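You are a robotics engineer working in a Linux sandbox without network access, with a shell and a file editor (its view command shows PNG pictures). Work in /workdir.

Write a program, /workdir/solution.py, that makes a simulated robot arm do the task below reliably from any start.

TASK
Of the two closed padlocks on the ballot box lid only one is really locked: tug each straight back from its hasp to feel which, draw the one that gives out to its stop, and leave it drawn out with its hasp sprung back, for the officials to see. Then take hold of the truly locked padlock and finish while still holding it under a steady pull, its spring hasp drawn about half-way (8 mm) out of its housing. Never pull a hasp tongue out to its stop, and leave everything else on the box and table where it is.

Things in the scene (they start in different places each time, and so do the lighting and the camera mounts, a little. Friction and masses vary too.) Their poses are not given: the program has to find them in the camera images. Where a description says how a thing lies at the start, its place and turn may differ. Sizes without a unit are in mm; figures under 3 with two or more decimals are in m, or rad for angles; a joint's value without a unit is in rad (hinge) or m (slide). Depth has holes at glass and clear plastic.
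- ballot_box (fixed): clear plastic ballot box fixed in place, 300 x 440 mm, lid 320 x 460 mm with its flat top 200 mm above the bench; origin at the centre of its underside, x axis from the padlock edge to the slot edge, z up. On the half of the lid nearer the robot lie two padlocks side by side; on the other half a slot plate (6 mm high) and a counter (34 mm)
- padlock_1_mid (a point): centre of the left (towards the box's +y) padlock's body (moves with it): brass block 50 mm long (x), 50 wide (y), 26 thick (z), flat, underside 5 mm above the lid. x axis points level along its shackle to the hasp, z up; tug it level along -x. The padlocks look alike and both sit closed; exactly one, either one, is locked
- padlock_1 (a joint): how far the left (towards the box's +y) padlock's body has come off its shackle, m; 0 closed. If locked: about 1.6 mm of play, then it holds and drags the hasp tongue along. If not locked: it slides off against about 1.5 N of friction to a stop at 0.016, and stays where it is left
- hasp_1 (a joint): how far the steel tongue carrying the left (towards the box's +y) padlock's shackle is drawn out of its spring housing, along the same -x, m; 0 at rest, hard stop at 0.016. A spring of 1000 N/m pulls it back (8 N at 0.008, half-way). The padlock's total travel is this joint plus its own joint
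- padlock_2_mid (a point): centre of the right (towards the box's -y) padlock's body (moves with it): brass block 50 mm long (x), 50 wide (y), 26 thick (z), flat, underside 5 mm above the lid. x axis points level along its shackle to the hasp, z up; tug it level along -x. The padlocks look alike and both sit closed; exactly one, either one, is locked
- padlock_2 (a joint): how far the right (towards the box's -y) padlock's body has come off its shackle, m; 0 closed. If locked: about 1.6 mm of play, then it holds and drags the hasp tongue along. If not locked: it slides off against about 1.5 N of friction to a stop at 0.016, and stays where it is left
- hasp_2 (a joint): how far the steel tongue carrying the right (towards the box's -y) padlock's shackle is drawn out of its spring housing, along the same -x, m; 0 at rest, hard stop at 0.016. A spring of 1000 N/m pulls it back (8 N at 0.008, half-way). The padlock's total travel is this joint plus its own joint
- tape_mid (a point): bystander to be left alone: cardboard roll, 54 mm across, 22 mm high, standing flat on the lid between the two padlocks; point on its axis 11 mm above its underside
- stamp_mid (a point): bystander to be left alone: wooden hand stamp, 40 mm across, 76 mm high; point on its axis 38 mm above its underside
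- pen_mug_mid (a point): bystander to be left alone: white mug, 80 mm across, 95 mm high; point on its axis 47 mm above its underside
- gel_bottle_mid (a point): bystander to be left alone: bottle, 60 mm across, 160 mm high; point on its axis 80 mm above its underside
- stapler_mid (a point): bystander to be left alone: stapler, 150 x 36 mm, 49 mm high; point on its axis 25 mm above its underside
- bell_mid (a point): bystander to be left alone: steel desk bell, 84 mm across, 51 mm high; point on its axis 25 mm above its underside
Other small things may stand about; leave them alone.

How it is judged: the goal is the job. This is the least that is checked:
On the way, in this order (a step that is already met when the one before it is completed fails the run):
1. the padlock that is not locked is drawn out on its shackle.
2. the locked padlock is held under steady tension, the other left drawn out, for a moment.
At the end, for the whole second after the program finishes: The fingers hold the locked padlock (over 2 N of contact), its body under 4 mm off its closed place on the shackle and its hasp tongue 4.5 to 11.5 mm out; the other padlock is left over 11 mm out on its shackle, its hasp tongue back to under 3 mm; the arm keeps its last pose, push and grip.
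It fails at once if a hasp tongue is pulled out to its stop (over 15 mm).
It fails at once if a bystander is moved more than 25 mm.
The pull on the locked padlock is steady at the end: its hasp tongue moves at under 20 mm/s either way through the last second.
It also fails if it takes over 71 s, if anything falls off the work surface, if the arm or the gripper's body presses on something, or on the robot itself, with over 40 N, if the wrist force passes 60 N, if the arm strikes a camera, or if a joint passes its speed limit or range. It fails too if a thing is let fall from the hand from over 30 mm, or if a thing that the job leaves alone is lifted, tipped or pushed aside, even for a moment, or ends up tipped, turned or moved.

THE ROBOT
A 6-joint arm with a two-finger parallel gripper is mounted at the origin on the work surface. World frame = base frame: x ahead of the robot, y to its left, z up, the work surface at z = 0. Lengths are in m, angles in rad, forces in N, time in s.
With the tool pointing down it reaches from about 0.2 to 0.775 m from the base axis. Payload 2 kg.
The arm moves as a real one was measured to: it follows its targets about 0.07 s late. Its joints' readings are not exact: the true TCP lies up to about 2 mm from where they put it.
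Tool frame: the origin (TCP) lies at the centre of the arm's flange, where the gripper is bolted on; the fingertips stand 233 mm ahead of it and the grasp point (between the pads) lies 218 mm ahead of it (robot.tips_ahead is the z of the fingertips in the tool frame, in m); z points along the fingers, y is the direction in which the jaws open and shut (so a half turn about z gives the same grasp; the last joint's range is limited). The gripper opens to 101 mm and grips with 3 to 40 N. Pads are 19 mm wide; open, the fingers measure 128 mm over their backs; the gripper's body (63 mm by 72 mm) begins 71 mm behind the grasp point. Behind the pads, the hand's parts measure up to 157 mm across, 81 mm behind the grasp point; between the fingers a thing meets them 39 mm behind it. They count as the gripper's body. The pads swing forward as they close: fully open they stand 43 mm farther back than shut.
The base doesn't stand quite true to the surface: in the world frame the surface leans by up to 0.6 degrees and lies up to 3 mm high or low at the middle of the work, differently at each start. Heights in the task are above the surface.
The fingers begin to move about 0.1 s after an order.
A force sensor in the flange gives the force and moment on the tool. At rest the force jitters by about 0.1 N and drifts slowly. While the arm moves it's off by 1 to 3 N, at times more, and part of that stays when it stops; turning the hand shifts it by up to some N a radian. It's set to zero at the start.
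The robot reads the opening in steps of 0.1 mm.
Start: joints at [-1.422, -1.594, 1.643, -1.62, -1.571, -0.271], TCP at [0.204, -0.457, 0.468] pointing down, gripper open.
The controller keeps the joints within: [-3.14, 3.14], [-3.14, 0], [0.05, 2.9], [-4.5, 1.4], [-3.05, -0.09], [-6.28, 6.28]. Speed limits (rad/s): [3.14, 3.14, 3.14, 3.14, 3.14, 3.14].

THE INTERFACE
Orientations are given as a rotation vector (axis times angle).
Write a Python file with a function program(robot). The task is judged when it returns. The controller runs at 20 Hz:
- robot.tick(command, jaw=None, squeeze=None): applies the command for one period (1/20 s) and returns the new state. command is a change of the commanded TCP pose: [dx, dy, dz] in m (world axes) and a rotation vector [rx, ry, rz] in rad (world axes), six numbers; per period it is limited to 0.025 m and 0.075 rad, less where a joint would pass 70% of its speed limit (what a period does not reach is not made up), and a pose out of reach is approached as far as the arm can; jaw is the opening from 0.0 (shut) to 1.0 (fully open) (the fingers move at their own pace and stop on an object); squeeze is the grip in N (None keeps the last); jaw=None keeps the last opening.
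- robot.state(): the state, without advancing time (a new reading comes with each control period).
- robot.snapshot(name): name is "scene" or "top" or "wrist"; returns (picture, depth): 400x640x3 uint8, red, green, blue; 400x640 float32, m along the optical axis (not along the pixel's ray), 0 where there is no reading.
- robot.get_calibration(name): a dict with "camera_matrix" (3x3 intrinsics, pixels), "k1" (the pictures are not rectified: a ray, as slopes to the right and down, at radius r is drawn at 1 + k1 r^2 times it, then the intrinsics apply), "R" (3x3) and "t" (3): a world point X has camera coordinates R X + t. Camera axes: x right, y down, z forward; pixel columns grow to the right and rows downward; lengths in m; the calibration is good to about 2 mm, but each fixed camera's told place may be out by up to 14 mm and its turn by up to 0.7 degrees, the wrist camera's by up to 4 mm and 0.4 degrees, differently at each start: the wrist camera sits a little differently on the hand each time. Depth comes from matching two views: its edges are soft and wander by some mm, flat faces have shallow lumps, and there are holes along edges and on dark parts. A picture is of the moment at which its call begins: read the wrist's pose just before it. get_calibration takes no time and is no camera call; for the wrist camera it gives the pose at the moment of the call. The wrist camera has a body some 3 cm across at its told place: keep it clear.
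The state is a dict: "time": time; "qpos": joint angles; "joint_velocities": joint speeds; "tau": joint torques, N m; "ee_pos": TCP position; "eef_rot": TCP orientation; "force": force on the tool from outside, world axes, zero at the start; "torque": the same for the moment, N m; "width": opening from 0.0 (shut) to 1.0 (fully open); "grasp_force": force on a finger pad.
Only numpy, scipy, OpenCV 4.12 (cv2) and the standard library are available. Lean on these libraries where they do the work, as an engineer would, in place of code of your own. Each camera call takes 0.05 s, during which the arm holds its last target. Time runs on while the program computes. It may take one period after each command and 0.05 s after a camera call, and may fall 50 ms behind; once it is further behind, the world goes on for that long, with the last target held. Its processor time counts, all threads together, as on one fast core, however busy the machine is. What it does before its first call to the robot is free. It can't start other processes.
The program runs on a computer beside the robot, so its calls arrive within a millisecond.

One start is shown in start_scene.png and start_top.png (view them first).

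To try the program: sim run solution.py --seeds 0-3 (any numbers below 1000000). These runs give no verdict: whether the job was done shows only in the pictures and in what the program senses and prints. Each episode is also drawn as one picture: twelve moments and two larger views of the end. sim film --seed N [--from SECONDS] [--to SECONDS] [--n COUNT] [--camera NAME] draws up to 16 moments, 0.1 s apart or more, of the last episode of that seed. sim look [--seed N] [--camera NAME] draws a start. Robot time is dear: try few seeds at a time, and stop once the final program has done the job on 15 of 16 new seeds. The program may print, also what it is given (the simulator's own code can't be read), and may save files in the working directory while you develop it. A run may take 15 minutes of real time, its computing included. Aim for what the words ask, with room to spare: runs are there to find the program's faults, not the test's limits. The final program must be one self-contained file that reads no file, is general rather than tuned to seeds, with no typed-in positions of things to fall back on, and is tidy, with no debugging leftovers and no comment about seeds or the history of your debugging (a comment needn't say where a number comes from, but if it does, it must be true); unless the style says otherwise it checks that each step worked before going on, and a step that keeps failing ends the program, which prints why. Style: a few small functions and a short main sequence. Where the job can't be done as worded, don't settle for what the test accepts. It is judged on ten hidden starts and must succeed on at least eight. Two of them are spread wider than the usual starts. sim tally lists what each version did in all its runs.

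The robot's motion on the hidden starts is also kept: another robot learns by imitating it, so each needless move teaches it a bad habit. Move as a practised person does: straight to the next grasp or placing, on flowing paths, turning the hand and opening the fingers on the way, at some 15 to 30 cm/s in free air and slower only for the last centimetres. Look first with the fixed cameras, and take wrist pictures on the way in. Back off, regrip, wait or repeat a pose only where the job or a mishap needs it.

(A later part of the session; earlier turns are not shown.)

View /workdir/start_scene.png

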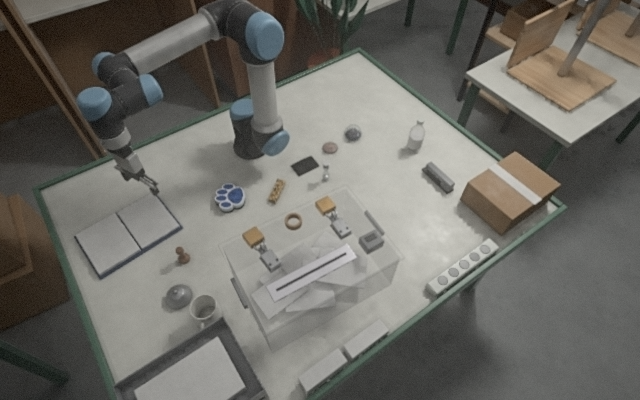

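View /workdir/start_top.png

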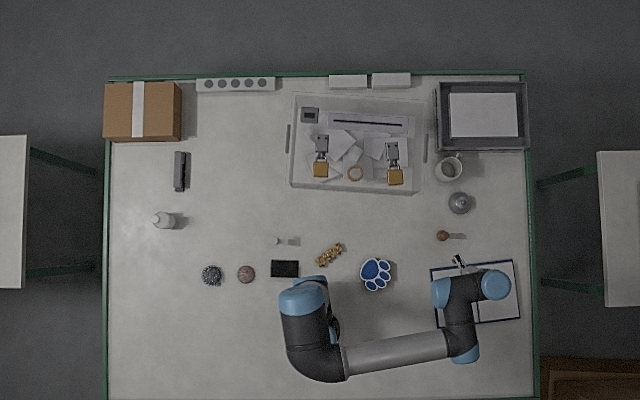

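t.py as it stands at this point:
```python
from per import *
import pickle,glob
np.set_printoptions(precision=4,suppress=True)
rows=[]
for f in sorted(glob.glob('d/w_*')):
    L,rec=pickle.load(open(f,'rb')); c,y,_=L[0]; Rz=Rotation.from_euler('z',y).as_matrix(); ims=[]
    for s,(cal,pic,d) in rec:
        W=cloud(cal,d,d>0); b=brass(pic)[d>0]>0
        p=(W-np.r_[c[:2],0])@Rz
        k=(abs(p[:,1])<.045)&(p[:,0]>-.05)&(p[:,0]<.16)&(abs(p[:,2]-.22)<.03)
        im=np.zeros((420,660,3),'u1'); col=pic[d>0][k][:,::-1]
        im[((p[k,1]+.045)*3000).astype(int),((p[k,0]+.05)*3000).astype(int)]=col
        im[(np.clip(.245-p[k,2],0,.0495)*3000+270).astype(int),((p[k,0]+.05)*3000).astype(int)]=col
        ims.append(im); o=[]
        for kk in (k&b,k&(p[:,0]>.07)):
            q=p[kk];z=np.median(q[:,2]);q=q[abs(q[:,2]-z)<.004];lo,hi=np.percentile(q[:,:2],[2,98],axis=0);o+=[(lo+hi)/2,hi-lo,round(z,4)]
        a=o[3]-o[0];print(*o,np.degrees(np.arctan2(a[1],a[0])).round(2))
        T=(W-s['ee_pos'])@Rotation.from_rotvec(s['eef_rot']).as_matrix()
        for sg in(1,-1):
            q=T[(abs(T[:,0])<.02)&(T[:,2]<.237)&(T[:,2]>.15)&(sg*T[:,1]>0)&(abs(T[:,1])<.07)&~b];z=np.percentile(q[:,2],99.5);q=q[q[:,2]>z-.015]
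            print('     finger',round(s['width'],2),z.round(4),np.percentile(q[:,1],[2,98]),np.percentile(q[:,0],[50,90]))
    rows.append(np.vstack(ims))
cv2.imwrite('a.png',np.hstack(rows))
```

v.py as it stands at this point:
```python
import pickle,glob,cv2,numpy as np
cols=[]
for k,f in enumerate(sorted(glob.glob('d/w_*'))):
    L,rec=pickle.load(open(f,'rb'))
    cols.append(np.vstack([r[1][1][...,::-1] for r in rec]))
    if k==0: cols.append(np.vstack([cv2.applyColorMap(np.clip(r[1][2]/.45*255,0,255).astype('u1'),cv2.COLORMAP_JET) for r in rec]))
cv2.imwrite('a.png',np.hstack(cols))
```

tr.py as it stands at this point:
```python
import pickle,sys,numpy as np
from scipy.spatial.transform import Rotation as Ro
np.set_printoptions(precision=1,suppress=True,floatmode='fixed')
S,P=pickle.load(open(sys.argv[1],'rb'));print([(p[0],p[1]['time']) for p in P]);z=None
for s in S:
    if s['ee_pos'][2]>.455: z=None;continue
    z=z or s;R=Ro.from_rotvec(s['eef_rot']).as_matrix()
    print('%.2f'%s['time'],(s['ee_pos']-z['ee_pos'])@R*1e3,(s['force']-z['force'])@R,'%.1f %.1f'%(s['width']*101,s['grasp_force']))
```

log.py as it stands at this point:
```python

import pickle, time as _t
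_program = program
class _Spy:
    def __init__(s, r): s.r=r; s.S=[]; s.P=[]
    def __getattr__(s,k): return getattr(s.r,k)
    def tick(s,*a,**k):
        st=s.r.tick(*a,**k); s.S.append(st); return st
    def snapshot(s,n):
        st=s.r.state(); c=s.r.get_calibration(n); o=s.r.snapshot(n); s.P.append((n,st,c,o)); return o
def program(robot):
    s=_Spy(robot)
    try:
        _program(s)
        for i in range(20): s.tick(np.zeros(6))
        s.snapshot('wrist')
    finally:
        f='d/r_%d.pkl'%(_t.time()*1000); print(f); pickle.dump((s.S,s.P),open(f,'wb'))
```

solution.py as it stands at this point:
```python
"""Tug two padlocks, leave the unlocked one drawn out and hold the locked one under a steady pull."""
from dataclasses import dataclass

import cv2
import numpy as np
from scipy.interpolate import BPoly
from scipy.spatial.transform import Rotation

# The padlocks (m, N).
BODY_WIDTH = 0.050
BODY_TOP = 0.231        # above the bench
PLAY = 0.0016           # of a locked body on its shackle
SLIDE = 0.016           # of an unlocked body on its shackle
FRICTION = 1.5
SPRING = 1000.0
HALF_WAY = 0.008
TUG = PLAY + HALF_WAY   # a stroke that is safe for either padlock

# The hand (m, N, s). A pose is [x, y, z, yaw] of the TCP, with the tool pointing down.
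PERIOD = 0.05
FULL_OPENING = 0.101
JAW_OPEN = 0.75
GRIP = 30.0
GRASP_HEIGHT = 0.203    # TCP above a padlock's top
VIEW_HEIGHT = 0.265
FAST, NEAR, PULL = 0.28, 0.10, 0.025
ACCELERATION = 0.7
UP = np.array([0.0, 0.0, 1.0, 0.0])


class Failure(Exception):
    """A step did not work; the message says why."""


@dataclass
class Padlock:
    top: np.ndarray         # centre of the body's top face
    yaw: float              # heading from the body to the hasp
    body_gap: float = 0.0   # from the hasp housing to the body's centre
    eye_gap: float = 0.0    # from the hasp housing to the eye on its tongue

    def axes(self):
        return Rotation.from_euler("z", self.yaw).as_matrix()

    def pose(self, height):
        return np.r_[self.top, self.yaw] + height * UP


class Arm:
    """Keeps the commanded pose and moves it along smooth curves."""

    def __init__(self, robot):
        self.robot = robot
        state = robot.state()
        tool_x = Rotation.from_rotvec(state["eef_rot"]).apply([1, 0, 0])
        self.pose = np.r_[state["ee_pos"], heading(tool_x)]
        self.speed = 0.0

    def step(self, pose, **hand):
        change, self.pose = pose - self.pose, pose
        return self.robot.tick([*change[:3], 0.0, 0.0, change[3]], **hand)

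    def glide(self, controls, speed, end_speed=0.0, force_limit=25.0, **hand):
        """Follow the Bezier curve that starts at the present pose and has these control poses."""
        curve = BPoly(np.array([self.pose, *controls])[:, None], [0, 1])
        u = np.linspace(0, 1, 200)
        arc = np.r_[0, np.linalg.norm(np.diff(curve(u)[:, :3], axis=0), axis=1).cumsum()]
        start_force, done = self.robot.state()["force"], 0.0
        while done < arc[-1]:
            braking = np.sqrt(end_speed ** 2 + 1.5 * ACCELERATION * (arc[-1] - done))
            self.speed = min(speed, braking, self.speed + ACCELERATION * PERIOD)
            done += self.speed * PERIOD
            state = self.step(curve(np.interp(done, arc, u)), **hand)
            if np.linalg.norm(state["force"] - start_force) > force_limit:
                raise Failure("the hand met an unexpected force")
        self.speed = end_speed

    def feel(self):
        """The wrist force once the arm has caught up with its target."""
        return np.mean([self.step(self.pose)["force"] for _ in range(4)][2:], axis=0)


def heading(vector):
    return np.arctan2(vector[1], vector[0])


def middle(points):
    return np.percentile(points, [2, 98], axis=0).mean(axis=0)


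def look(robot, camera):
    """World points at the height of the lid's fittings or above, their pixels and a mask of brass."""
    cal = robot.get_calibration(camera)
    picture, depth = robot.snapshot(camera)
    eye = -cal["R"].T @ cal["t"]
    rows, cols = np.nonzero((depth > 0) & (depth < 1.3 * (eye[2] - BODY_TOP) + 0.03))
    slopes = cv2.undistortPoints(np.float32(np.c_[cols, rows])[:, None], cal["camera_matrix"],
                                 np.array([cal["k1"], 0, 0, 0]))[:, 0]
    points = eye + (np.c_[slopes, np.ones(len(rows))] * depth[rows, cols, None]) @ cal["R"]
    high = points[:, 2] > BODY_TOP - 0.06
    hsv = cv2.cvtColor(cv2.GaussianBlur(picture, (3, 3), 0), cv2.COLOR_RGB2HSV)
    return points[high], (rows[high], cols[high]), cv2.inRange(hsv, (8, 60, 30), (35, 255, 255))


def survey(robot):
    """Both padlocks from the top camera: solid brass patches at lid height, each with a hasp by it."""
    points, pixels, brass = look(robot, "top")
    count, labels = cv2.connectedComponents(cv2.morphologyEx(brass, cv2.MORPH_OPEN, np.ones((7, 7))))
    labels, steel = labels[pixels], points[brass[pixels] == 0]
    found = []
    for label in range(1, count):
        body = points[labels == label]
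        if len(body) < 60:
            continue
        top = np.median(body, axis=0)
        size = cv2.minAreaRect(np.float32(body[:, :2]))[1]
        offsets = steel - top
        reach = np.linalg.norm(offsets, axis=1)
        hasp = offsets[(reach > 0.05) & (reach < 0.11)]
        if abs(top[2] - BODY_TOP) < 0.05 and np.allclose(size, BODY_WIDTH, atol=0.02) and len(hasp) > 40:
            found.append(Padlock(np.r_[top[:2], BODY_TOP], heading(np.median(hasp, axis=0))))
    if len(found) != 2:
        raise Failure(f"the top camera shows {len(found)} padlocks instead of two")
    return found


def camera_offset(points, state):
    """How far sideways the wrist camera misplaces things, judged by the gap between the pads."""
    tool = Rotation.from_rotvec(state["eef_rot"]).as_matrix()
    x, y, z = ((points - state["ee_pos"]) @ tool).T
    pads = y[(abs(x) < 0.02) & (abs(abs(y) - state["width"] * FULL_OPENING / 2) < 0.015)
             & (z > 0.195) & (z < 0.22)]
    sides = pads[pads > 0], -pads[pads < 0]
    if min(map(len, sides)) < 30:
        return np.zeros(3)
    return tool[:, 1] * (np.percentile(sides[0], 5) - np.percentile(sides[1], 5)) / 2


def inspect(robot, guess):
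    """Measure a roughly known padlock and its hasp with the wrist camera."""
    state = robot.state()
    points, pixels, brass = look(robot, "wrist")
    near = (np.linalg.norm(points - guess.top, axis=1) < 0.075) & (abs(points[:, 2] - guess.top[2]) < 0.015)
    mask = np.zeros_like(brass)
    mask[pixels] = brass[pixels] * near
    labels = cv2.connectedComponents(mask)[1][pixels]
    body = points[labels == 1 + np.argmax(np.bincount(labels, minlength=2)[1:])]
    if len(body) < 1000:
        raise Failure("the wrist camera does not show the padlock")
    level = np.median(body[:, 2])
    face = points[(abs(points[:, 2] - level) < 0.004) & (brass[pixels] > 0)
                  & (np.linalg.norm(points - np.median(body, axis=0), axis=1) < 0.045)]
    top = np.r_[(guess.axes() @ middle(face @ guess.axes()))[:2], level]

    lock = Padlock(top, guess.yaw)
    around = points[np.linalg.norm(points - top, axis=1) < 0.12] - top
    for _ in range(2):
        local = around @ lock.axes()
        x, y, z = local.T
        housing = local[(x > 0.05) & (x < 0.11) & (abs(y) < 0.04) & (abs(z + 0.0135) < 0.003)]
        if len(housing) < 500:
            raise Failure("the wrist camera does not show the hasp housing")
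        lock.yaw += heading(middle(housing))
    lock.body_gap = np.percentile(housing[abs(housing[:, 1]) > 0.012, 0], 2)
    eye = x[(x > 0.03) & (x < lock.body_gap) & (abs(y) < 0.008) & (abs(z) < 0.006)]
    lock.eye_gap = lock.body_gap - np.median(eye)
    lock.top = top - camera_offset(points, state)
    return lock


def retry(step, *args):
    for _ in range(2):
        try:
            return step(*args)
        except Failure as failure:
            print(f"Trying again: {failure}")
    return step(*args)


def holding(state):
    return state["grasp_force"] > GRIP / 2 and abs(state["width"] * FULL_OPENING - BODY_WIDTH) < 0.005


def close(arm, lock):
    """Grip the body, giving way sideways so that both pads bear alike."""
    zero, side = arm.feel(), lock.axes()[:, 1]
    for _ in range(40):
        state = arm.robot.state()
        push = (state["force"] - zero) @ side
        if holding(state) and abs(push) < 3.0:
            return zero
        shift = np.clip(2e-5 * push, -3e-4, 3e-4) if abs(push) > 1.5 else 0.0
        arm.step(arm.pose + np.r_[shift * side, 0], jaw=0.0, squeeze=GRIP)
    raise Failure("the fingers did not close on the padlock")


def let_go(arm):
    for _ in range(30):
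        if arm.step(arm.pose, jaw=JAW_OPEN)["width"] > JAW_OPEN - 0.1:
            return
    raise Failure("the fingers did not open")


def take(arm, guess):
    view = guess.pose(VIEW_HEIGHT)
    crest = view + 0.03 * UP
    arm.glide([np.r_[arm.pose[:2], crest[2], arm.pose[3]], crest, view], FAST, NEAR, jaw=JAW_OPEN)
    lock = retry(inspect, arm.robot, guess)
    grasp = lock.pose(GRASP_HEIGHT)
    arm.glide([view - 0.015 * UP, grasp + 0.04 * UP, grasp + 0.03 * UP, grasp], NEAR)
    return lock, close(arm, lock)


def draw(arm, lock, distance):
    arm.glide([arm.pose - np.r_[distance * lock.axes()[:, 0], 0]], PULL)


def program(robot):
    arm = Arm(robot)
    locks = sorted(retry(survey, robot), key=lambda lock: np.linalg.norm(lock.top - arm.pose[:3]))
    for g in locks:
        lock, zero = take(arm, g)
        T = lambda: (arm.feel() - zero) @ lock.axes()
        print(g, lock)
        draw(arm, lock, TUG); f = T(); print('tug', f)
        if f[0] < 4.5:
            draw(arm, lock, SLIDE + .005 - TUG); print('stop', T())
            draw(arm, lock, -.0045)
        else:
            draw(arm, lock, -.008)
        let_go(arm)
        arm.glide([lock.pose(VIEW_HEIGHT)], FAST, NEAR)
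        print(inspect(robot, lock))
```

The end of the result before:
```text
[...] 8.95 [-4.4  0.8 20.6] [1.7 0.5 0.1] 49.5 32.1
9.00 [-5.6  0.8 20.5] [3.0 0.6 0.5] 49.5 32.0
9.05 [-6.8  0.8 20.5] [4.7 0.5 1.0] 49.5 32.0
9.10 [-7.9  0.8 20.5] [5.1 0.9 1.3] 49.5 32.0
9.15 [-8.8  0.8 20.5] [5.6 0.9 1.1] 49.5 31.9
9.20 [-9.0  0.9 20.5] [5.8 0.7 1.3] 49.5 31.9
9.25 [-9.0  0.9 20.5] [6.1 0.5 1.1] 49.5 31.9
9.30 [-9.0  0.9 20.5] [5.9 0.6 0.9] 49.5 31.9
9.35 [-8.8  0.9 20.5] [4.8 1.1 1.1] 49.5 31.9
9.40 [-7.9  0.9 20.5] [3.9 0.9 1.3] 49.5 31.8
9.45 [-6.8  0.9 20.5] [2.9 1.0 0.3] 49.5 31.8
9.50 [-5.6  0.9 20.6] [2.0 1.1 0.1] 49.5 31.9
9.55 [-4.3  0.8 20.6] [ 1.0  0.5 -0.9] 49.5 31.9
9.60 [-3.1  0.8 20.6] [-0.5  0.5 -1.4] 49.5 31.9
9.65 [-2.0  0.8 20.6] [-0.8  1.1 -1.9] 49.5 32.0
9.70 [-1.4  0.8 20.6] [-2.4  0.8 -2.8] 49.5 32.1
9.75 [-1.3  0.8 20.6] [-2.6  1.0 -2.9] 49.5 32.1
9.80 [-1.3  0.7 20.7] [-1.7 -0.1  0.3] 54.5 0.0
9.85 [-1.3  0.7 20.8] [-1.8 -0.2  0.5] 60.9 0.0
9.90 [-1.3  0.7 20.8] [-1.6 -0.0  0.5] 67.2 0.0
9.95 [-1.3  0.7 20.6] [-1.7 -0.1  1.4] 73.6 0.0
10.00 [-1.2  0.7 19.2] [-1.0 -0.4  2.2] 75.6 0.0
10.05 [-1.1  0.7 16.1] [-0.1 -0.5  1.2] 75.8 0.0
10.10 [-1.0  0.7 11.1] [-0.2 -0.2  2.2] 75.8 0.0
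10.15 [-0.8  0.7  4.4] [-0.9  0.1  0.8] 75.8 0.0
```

```bash
cd /workdir; cat > ed.py <<'E'
s=open('solution.py').read()
def rep(a,b):
    global s
    assert s.count(a)==1,a
    s=s.replace(a,b)
rep('''    body_gap: float = 0.0   # from the hasp housing to the body's centre
    eye_gap: float = 0.0    # from the hasp housing to the eye on its tongue
''','''    rest: tuple = ()        # its marks before it was gripped
''')
rep('''TUG = PLAY + HALF_WAY   # a stroke that is safe for either padlock
''','''TUG = PLAY + HALF_WAY   # a stroke that is safe for either padlock
OVERDRAW = 0.005        # hasp travel that seats an unlocked body against its stop
''')
rep("end_speed=0.0, force_limit=25.0, **hand","end_speed=0.0, **hand")
rep("GRIP = 30.0\n","GRIP = 30.0\nBLOCKED = 15.0          # resistance at which a move is given up\n")
rep('''            state = self.step(curve(np.interp(done, arc, u)), **hand)
            if np.linalg.norm(state["force"] - start_force) > force_limit:
                raise Failure("the hand met an unexpected force")
''','''            pose = curve(np.interp(done, arc, u))
            way = (pose - self.pose)[:3]
            if (start_force - self.step(pose, **hand)["force"]) @ way > BLOCKED * np.linalg.norm(way):
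                self.speed = 0.0
                raise Failure("the hand met unexpected resistance")
''')
rep('''(depth < 1.3 * (eye[2] - BODY_TOP) + 0.03)''','''(depth < 1.5 * (eye[2] - BODY_TOP))''')
rep('''    lock.body_gap = np.percentile(housing[abs(housing[:, 1]) > 0.012, 0], 2)
    eye = x[(x > 0.03) & (x < lock.body_gap) & (abs(y) < 0.008) & (abs(z) < 0.006)]
    lock.eye_gap = lock.body_gap - np.median(eye)
    lock.top = top - camera_offset(points, state)
    return lock
''','''    lock.top = top - camera_offset(points, state)
    lock.rest = marks(lock, points, pixels, brass)
    return lock


def travel(robot, lock):
    """How far the body has come off its shackle, and the hasp out of its housing, since inspect()."""
    body, hasp = np.subtract(lock.rest, marks(lock, *look(robot, "wrist")))
    return body - hasp, hasp
''')
rep('''def inspect(''','''def marks(lock, points, pixels, brass):
    """Where the body's shackle end and the eye on the hasp tongue lie along the padlock's axis."""
    x, y, z = ((points - lock.top) @ lock.axes()).T
    ridge = (abs(x) < 0.07) & (abs(y) < 0.014) & (abs(z) < 0.006)
    body = x[ridge & (brass[pixels] > 0) & (x < 0.03)]
    if len(body) < 100:
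        raise Failure("the wrist camera does not show the padlock")
    end = np.percentile(body, 98)
    eye = x[ridge & (x > end + 0.006)]
    if len(eye) < 15:
        raise Failure("the wrist camera does not show the hasp tongue")
    return end, middle(eye)


def inspect(''')
s=s[:s.index('def close(')]+'''def let_go(arm):
    for _ in range(30):
        if arm.step(arm.pose, jaw=JAW_OPEN)["width"] > JAW_OPEN - 0.1:
            return
    raise Failure("the fingers did not open")


def close(arm, lock):
    """Grip the body, giving way sideways so that both pads bear alike; return the unloaded force."""
    zero, side = arm.feel(), lock.axes()[:, 1]
    for _ in range(40):
        state = arm.robot.state()
        push = (state["force"] - zero) @ side
        if holding(state) and abs(push) < 3.0:
            return zero
        shift = np.clip(2e-5 * push, -3e-4, 3e-4) if abs(push) > 1.5 else 0.0
        arm.step(arm.pose + np.r_[shift * side, 0], jaw=0.0, squeeze=GRIP)
    let_go(arm)
    raise Failure("the fingers did not close on the padlock")


def take(arm, guess):
    """Arc over to a padlock, measure it on the way down and grip it."""
    view = guess.pose(VIEW_HEIGHT)
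    crest = view + 0.03 * UP
    arm.glide([np.r_[arm.pose[:2], crest[2], arm.pose[3]], crest, view], FAST, NEAR, jaw=JAW_OPEN)
    lock = retry(inspect, arm.robot, guess)
    grasp = lock.pose(GRASP_HEIGHT)
    arm.glide([view - 0.015 * UP, grasp + 0.04 * UP, grasp + 0.03 * UP, grasp], NEAR)
    return lock, close(arm, lock)


def draw(arm, lock, distance):
    """Move the hand straight back from the hasp, or towards it if the distance is negative."""
    arm.glide([arm.pose - np.r_[distance * lock.axes()[:, 0], 0]], PULL)


def tug(arm, guess):
    """Take a padlock and tug it; return it, still pulled, and whether it is locked."""
    lock, zero = retry(take, arm, guess)
    draw(arm, lock, TUG)
    pull = (arm.feel() - zero) @ lock.axes()[:, 0]
    divide = (FRICTION + SPRING * HALF_WAY) / 2
    if abs(pull - divide) < 1.5:  # too close to call by feel: read the force off the hasp's spring
        pull = SPRING * retry(travel, arm.robot, lock)[1]
    print(f"The tug meets {pull:.1f} N: {'locked' if pull > divide else 'not locked'}.")
    return lock, pull > divide


def draw_out(arm, lock):
    """Carry on from the tug to the body's stop, ease the hasp home and let go."""
    drawn = TUG
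    for attempt in range(3):
        if attempt:
            close(arm, lock)
        draw(arm, lock, SLIDE + OVERDRAW - drawn)
        draw(arm, lock, 0.0005 - OVERDRAW)
        let_go(arm)
        slide, hasp = retry(travel, arm.robot, lock)
        print(f"Left {slide * 1000:.1f} mm out on its shackle, hasp at {hasp * 1000:.1f} mm.")
        if slide > SLIDE - 0.0025 and hasp < 0.0025:
            return
        drawn = slide + hasp
    raise Failure("the unlocked padlock does not stay drawn out with its hasp home")


def hold(arm, lock):
    """Check the grip and that the hasp is half-way out, trimming the pull if it is not."""
    for _ in range(3):
        arm.feel()
        if not holding(arm.robot.state()):
            raise Failure("the locked padlock slipped from the fingers")
        slide, hasp = retry(travel, arm.robot, lock)
        if slide > PLAY + 0.003:
            raise Failure("the padlock that felt locked is coming off its shackle")
        if abs(hasp - HALF_WAY) < 0.0015:
            print(f"Holding the locked padlock with its hasp {hasp * 1000:.1f} mm out.")
            return
        draw(arm, lock, np.clip(HALF_WAY - hasp, -0.002, 0.002))
    raise Failure("the locked padlock's hasp does not stay half-way out")


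def do_job(arm):
    near, far = sorted(retry(survey, arm.robot), key=lambda lock: np.linalg.norm(lock.top - arm.pose[:3]))
    first, first_locked = tug(arm, near)
    far.top += first.top - near.top  # the top camera misplaces both alike
    if first_locked:
        draw(arm, first, -HALF_WAY)
        let_go(arm)
    else:
        draw_out(arm, first)

    held, locked = tug(arm, far)
    if locked == first_locked:
        raise Failure("both padlocks feel the same")
    if first_locked:
        draw_out(arm, held)
        held, _ = retry(take, arm, first)
        draw(arm, held, HALF_WAY)  # the tug has already taken up its play
    hold(arm, held)


def program(robot):
    try:
        do_job(Arm(robot))
    except Failure as failure:
        print(f"Stopped: {failure}.")
'''
open('solution.py','w').write(s)
E
python3 ed.py; cat > t.py <<'E'
from solution import *
import pickle,glob,time
class F:
    def __init__(s,o): s.o=o
    def get_calibration(s,n): return s.o[0]
    def snapshot(s,n): return s.o[1:]
for f in sorted(glob.glob('d/start*')):
    o=pickle.load(open(f,'rb'))
    for c in('top','scene'):
        try: print(c,[(l.top.round(3),round(l.yaw,2)) for l in survey(F(o[c]))])
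        except Failure as e: print(c,e)
E
python3 t.py; rm d/r_*; cat solution.py log.py | sed "s/        s.snapshot('wrist')/        s.snapshot('wrist'); print(s.S[-20]['force'],s.S[-1]['force'])/" > dev.py; sim run dev.py --seeds 0-3
```

```text
top [(array([ 0.531, -0.111,  0.231]), np.float64(0.26)), (array([0.492, 0.145, 0.231]), np.float64(0.22))]
scene [(array([0.484, 0.14 , 0.231]), np.float64(0.21)), (array([ 0.525, -0.114,  0.231]), np.float64(0.25))]
top [(array([0.545, 0.139, 0.231]), np.float64(-0.56)), (array([ 0.439, -0.088,  0.231]), np.float64(-0.52))]
scene the top camera shows 1 padlocks instead of two
top [(array([0.515, 0.033, 0.231]), np.float64(0.06)), (array([0.502, 0.293, 0.231]), np.float64(-0.0))]
scene [(array([0.525, 0.269, 0.231]), np.float64(-0.02)), (array([0.537, 0.005, 0.231]), np.float64(0.07))]
top [(array([0.492, 0.083, 0.231]), np.float64(-0.34)), (array([ 0.433, -0.174,  0.231]), np.float64(-0.23))]
scene the top camera shows 1 padlocks instead of two
top [(array([ 0.509, -0.031,  0.231]), np.float64(0.3)), (array([0.438, 0.209, 0.231]), np.float64(0.14))]
scene [(array([0.44 , 0.198, 0.231]), np.float64(0.22)), (array([ 0.514, -0.038,  0.231]), np.float64(0.32))]
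top [(array([0.578, 0.221, 0.231]), np.float64(-0.46)), (array([ 0.503, -0.002,  0.231]), np.float64(-0.38))]
scene the top camera shows 0 padlocks instead of two
seed 0: ran (14.9 s)
  peaks (forces smoothed over 0.04 s; joint_speed as a share of its limit): {'wrist_N': 8.87, 'joint_speed': 0.2}
  printed:
    The tug meets 7.0 N: locked.
    The tug meets 2.0 N: not locked.
    Left 15.3 mm out on its shackle, hasp at 0.6 mm.
    Holding the locked padlock with its hasp 7.9 mm out.
    [ 1.49990164 -4.91096801 -0.67512244] [ 1.22548949 -4.84954755 -0.77412931]
    d/r_1799215889186.pkl
seed 1: ran (11.25 s)
  peaks (forces smoothed over 0.04 s; joint_speed as a share of its limit): {'wrist_N': 6.86, 'joint_speed': 0.22}
  printed:
    The tug meets 1.8 N: not locked.
    Left 15.5 mm out on its shackle, hasp at -0.4 mm.
    The tug meets 6.7 N: locked.
    Holding the locked padlock with its hasp 6.7 mm out.
    [ 8.68704611  4.78548191 -0.44931611] [ 8.58620673  4.65998553 -0.32103321]
    d/r_1799215884733.pkl
seed 2: ran (14.65 s)
  peaks (forces smoothed over 0.04 s; joint_speed as a share of its limit): {'wrist_N': 9.32, 'joint_speed': 0.22}
  printed:
    The tug meets 7.3 N: locked.
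    The tug meets 1.5 N: not locked.
    Left 16.3 mm out on its shackle, hasp at -0.2 mm.
    Holding the locked padlock with its hasp 6.5 mm out.
    [ 6.27627316 -3.46498623 -1.35366252] [ 5.91343753 -3.35528872 -1.15754639]
    d/r_1799215890380.pkl
seed 3: ran (10.5 s)
  peaks (forces smoothed over 0.04 s; joint_speed as a share of its limit): {'wrist_N': 7.74, 'joint_speed': 0.23}
  printed:
    The tug meets 1.7 N: not locked.
    Left 15.6 mm out on its shackle, hasp at 0.1 mm.
    The tug meets 7.2 N: locked.
    Holding the locked padlock with its hasp 7.4 mm out.
    [ 4.83443725 -4.4485872  -0.32662924] [ 4.60818682 -4.6866055  -0.31553885]
    d/r_1799215883378.pkl
seed 0 drawn, picture: /workdir/pics/film_14_0.png
seed 1 drawn, picture: /workdir/pics/film_14_1.png
seed 2 drawn, picture: /workdir/pics/film_14_2.png
seed 3 drawn, picture: /workdir/pics/film_14_3.png
4 run
```

View /workdir/pics/film_14_2.png

```bash
cd /workdir; cat > v.py <<'E'
import pickle,glob,cv2,numpy as np
rows=[]
for f in sorted(glob.glob('d/r_*')):
    S,P=pickle.load(open(f,'rb'))
    im=[p[3][0][:330,260:530,::-1] for p in P[1:]]
    rows.append(np.hstack(im+[im[0]*0]*(6-len(im))))
    t=np.array([s['time'] for s in S]);print(f,[(t[i],round(d,2)) for i,d in enumerate(np.diff(t)) if d>.051])
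cv2.imwrite('a.png',np.vstack(rows))
print((np.linalg.norm(np.diff([s['ee_pos'] for s in S],axis=0),axis=1)/np.diff(t)*100).round().astype(int))
E
python3 v.py; python3 tr.py d/r_1799215890380.pkl | awk '$1>12.3 && $1<13.4'
```

View /workdir/a.png

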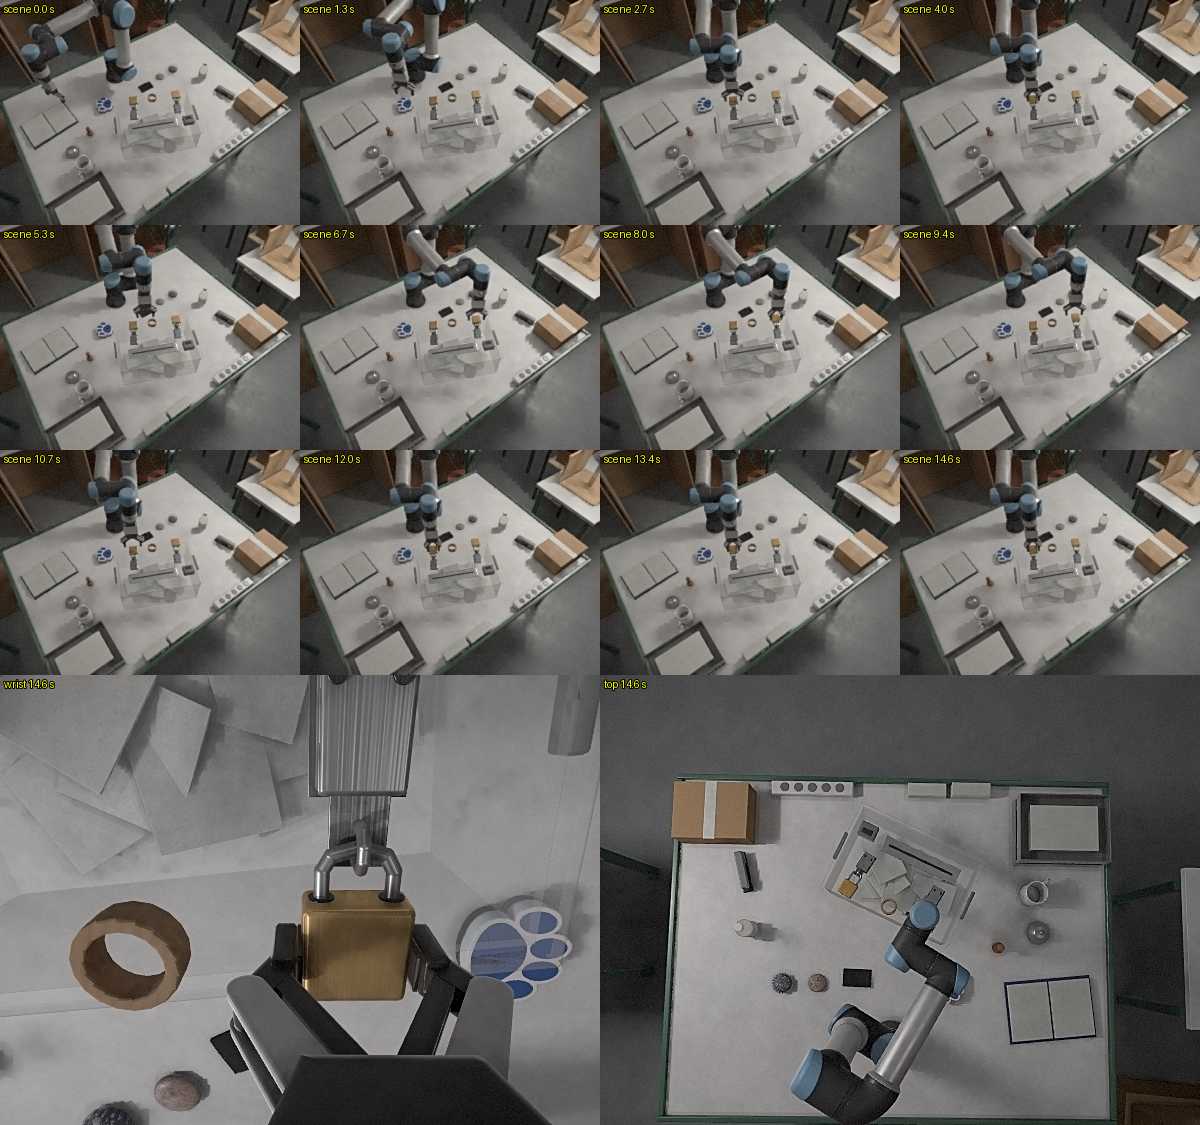

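```text
d/r_1799215883378.pkl [(np.float64(1.7), np.float64(0.1)), (np.float64(4.55), np.float64(0.1)), (np.float64(5.95), np.float64(0.1)), (np.float64(8.1), np.float64(0.1))]
d/r_1799215884733.pkl [(np.float64(2.45), np.float64(0.1)), (np.float64(5.35), np.float64(0.1)), (np.float64(6.75), np.float64(0.1)), (np.float64(8.85), np.float64(0.1))]
d/r_1799215889186.pkl [(np.float64(2.1), np.float64(0.1)), (np.float64(5.9), np.float64(0.1)), (np.float64(8.9), np.float64(0.1)), (np.float64(10.3), np.float64(0.1)), (np.float64(12.15), np.float64(0.1)), (np.float64(12.5), np.float64(0.1))]
d/r_1799215890380.pkl [(np.float64(1.95), np.float64(0.1)), (np.float64(6.0), np.float64(0.1)), (np.float64(9.0), np.float64(0.1)), (np.float64(10.4), np.float64(0.1)), (np.float64(12.25), np.float64(0.1))]
12.35 [-7.8  0.1 22.4] [6.9 0.2 2.7] 49.5 32.2
12.40 [-7.8  0.1 22.4] [6.8 0.3 2.6] 49.5 32.2
12.45 [-7.8  0.1 22.4] [6.7 0.3 2.8] 49.5 32.2
12.50 [-7.8  0.1 22.4] [6.7 0.4 2.8] 49.5 32.2
12.55 [-7.8  0.1 22.4] [6.7 0.5 2.8] 49.5 32.2
12.60 [-7.8  0.1 22.4] [6.7 0.4 2.8] 49.5 32.2
12.65 [-7.8  0.1 22.4] [6.6 0.3 2.7] 49.5 32.2
12.70 [-7.8  0.1 22.4] [6.9 0.4 2.4] 49.5 32.2
12.75 [-7.8  0.1 22.4] [6.7 0.2 2.7] 49.5 32.2
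12.80 [-7.8  0.1 22.4] [6.8 0.1 2.7] 49.5 32.2
12.85 [-7.8  0.1 22.4] [6.6 0.3 2.5] 49.5 32.2
12.90 [-7.8  0.1 22.4] [6.7 0.2 2.6] 49.5 32.2
12.95 [-7.8  0.1 22.4] [6.9 0.4 2.6] 49.5 32.2
13.00 [-7.8  0.1 22.4] [7.0 0.3 2.7] 49.5 32.2
13.05 [-7.8  0.1 22.4] [6.7 0.1 2.7] 49.5 32.2
13.10 [-7.8  0.1 22.4] [6.6 0.2 2.4] 49.5 32.2
13.15 [-7.8  0.1 22.4] [6.7 0.2 2.7] 49.5 32.2
13.20 [-7.8  0.1 22.4] [6.6 0.2 2.7] 49.5 32.2
13.25 [-7.8  0.1 22.4] [6.5 0.3 2.3] 49.5 32.2
13.30 [-7.8  0.1 22.4] [6.6 0.3 2.5] 49.5 32.2
Traceback (most recent call last):
  File "/workdir/v.py", line 8, in <module>
    cv2.imwrite('a.png',np.vstack(rows))
                        ~~~~~~~~~^^^^^^
ValueError: all the input array dimensions except for the concatenation axis must match exactly, but along dimension 1, the array at index 0 has size 1620 and the array at index 2 has size 1890
```

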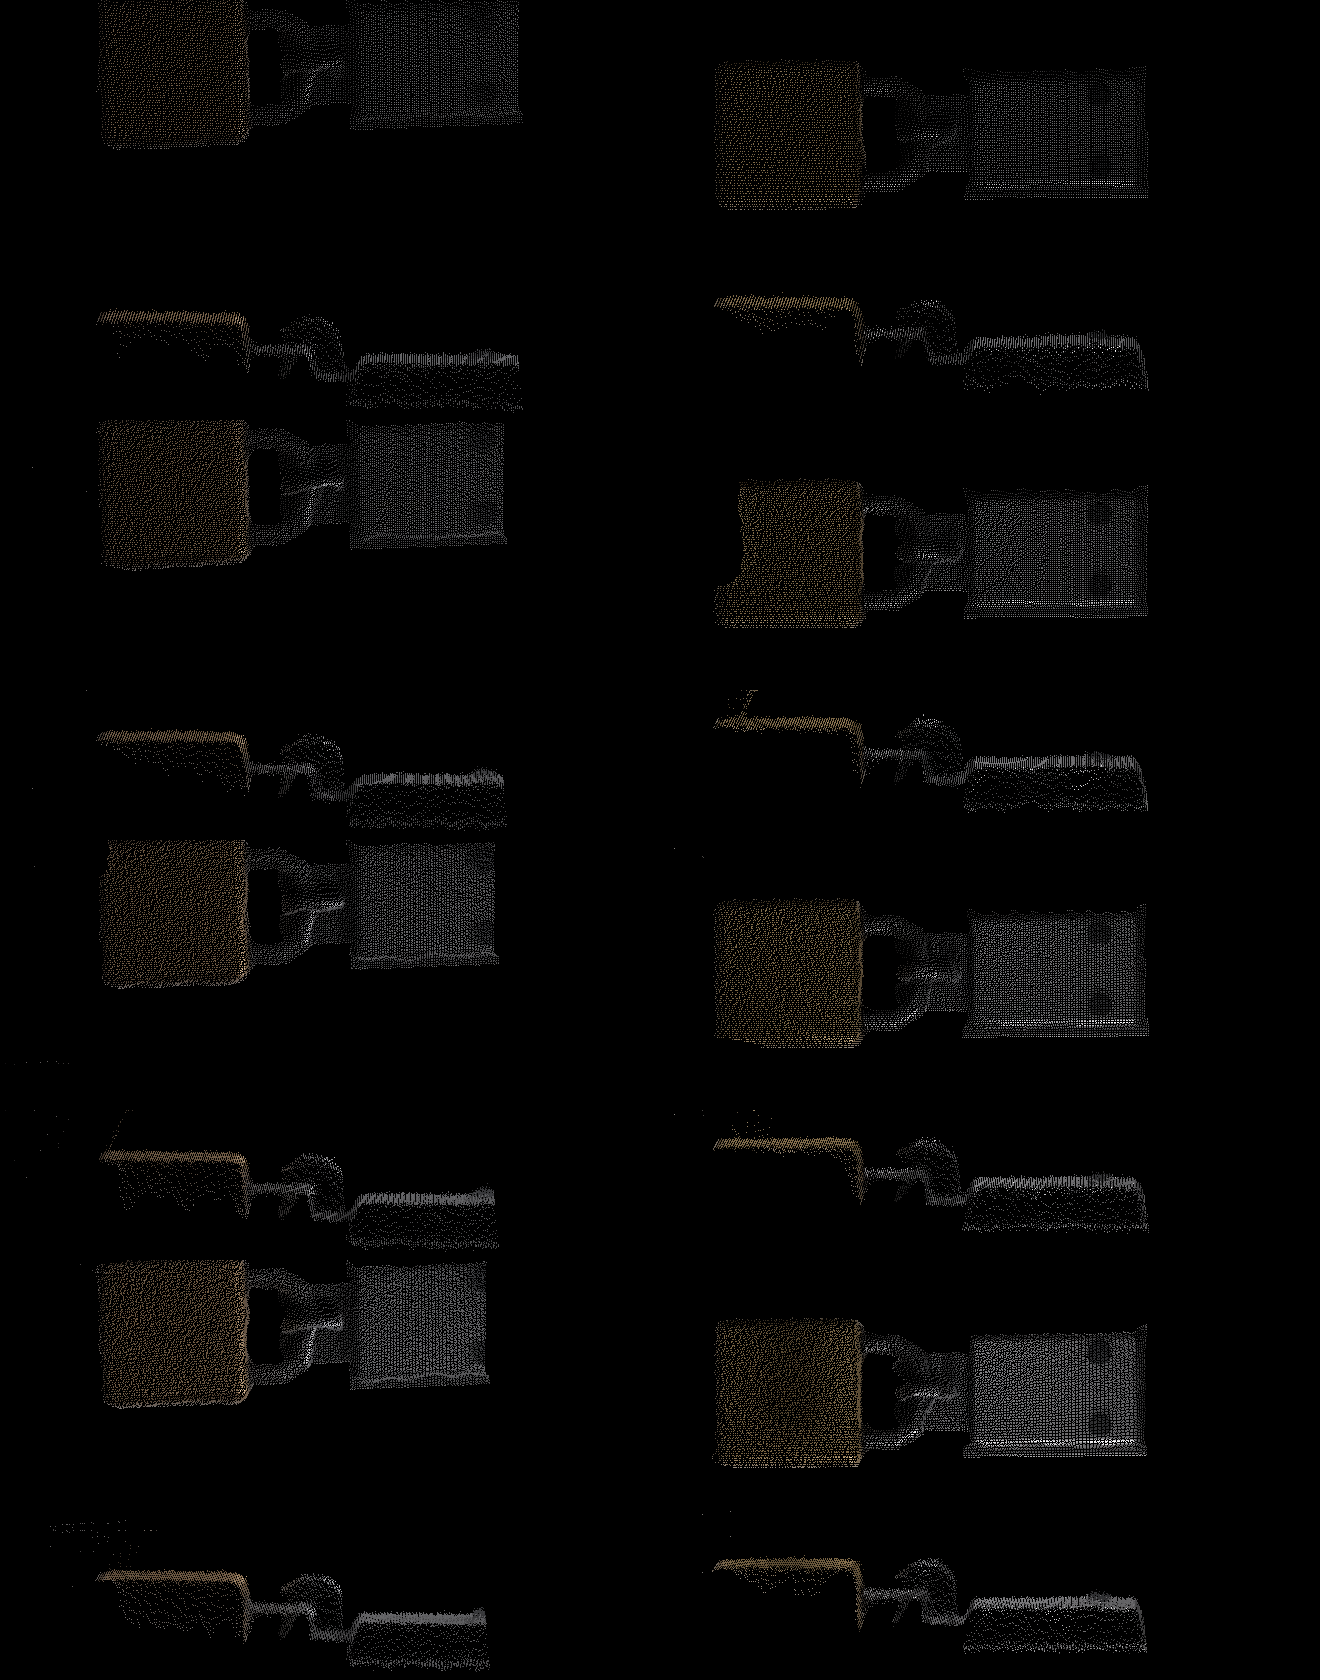

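```bash
cd /workdir; cat > ed.py <<'E'
s=open('solution.py').read()
def rep(a,b):
    global s
    assert s.count(a)==1,a
    s=s.replace(a,b)
rep('''TUG = PLAY + HALF_WAY   # a stroke that is safe for either padlock
''','''FLEX = 0.001            # the arm and the pads give about this much under the pull
STRETCH = HALF_WAY + FLEX
TUG = PLAY + STRETCH    # a stroke that is safe for either padlock
''')
rep("first, -HALF_WAY","first, -STRETCH");rep("held, HALF_WAY","held, STRETCH")
rep("HALF_WAY) < 0.0015","HALF_WAY) < 0.002")
rep('''def survey(robot):
    """Both padlocks from the top camera:''','''def survey(robot, camera):
    """Both padlocks from a fixed camera:''')
rep('look(robot, "top")','look(robot, camera)');rep("(7, 7)","(5, 5)")
rep("the top camera shows {","the {camera} camera shows {")
rep('''        size = cv2.minAreaRect(np.float32(body[:, :2]))[1]
''','''        size = cv2.minAreaRect(np.float32(body[:, :2]))[1]
''')
rep('''def camera_offset(''','''def find_padlocks(arm):
    """The two padlocks, the one nearer the hand first."""
    try:
        found = survey(arm.robot, "top")
    except Failure:
        found = survey(arm.robot, "scene")
    return sorted(found, key=lambda lock: np.linalg.norm(lock.top - arm.pose[:3]))


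def camera_offset(''')
rep("sorted(retry(survey, arm.robot), key=lambda lock: np.linalg.norm(lock.top - arm.pose[:3]))","retry(find_padlocks, arm)")
rep("# the top camera misplaces","# the fixed camera misplaces")
open('solution.py','w').write(s)
E
python3 ed.py; sed -i 's/survey(F(o\[c\]))/survey(F(o[c]),c)/' t.py; cat >> t.py <<'E'
for f in sorted(glob.glob('d/r_*')):
    S,P=pickle.load(open(f,'rb'))
    def R(p):
        r=F((p[2],*p[3])); r.state=lambda:p[1]; return r
    p=[p for p in P[1:] if p[1]['ee_pos'][2]>.47][-1];st=p[1]
    l=inspect(R(p),Padlock(np.r_[st['ee_pos'][:2],.231],heading(Rotation.from_rotvec(st['eef_rot']).apply([1,0,0]))))
    print([(np.array(travel(R(q),l))*1e3).round(1) for q in P[-2:]],[(camera_offset(look(R(p),'')[0],p[1])[1]*1e3).round(1) for p in P[1:] if p[1]['ee_pos'][2]>.47])
t=np.array([s['time'] for s in S])
print((np.linalg.norm(np.diff([s['ee_pos'] for s in S],axis=0),axis=1)/np.diff(t)*100).round().astype(int))
E
python3 t.py
```

```text
top [(array([ 0.531, -0.111,  0.231]), np.float64(0.26)), (array([0.492, 0.145, 0.231]), np.float64(0.22))]
scene [(array([0.484, 0.139, 0.231]), np.float64(0.21)), (array([ 0.525, -0.114,  0.231]), np.float64(0.25))]
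top [(array([0.545, 0.14 , 0.231]), np.float64(-0.56)), (array([ 0.439, -0.088,  0.231]), np.float64(-0.52))]
scene the scene camera shows 1 padlocks instead of two
top [(array([0.515, 0.033, 0.231]), np.float64(0.06)), (array([0.502, 0.293, 0.231]), np.float64(-0.0))]
scene [(array([0.525, 0.269, 0.231]), np.float64(-0.02)), (array([0.538, 0.005, 0.231]), np.float64(0.07))]
top [(array([0.492, 0.083, 0.231]), np.float64(-0.34)), (array([ 0.433, -0.174,  0.231]), np.float64(-0.22))]
scene the scene camera shows 1 padlocks instead of two
top [(array([ 0.509, -0.031,  0.231]), np.float64(0.3)), (array([0.438, 0.209, 0.231]), np.float64(0.15))]
scene [(array([0.44 , 0.198, 0.231]), np.float64(0.22)), (array([ 0.514, -0.039,  0.231]), np.float64(0.32))]
top [(array([0.578, 0.221, 0.231]), np.float64(-0.45)), (array([ 0.503, -0.004,  0.231]), np.float64(-0.35))]
scene the scene camera shows 0 padlocks instead of two
[array([1.3, 7.4]), array([1.7, 7.2])] [np.float64(0.3), np.float64(0.0)]
[array([1.9, 6.8]), array([2.3, 6.6])] [np.float64(2.9), np.float64(2.8)]
[array([1.1, 7.9]), array([1.1, 8. ])] [np.float64(-0.7), np.float64(-1.1), np.float64(-0.7)]
[array([0.9, 6.5]), array([1. , 6.4])] [np.float64(-0.6), np.float64(-0.6), np.float64(-0.6)]
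[ 3  6 10 13 17 20 24 27 28 28 28 28 28 28 28 28 28 28 28 28 28 28 28 28
 28 28 28 28 28 28 28 28 26 24 21 18 14  5  7 10 10 10 10 10 10 10 10 10
 10 10  9  7  3  1  0  0  0  0  0  0  0  0  1  0  0  0  0  0  2  2  2  2
  2  2  2  2  0  0  0  0  2  2  2  2  2  2  1  0  0  0  0  0  3  6 10 13
 17 20 24 27 28 28 28 28 28 28 28 28 28 28 28 28 27 25 22 19 16  8  7 10
 10 10 10 10 10 10 10 10 10  8  4  1  0  0  0  0  0  0  0  0  1  0  0  0
  0  0  2  2  2  2  3  2  2  2  1  0  0  0  2  2  3  3  3  2  2  2  2  0
  2  2  2  2  0  0  0  0  0  3  6 10 13 17 20 24 27 28 28 28 28 28 28 28
 28 28 28 28 28 27 25 23 20 17 13  4  7 10 10 10 10 10 10 10 10 10 10  9
  6  1  0  0  0  0  0  0  0  0  0  0  0  2  2  2  2  2  2  1  0  0  0  0
  0  0  0  0  0  0  0  0  0  0  0  0  0  0  0  0  0  0  0]
```

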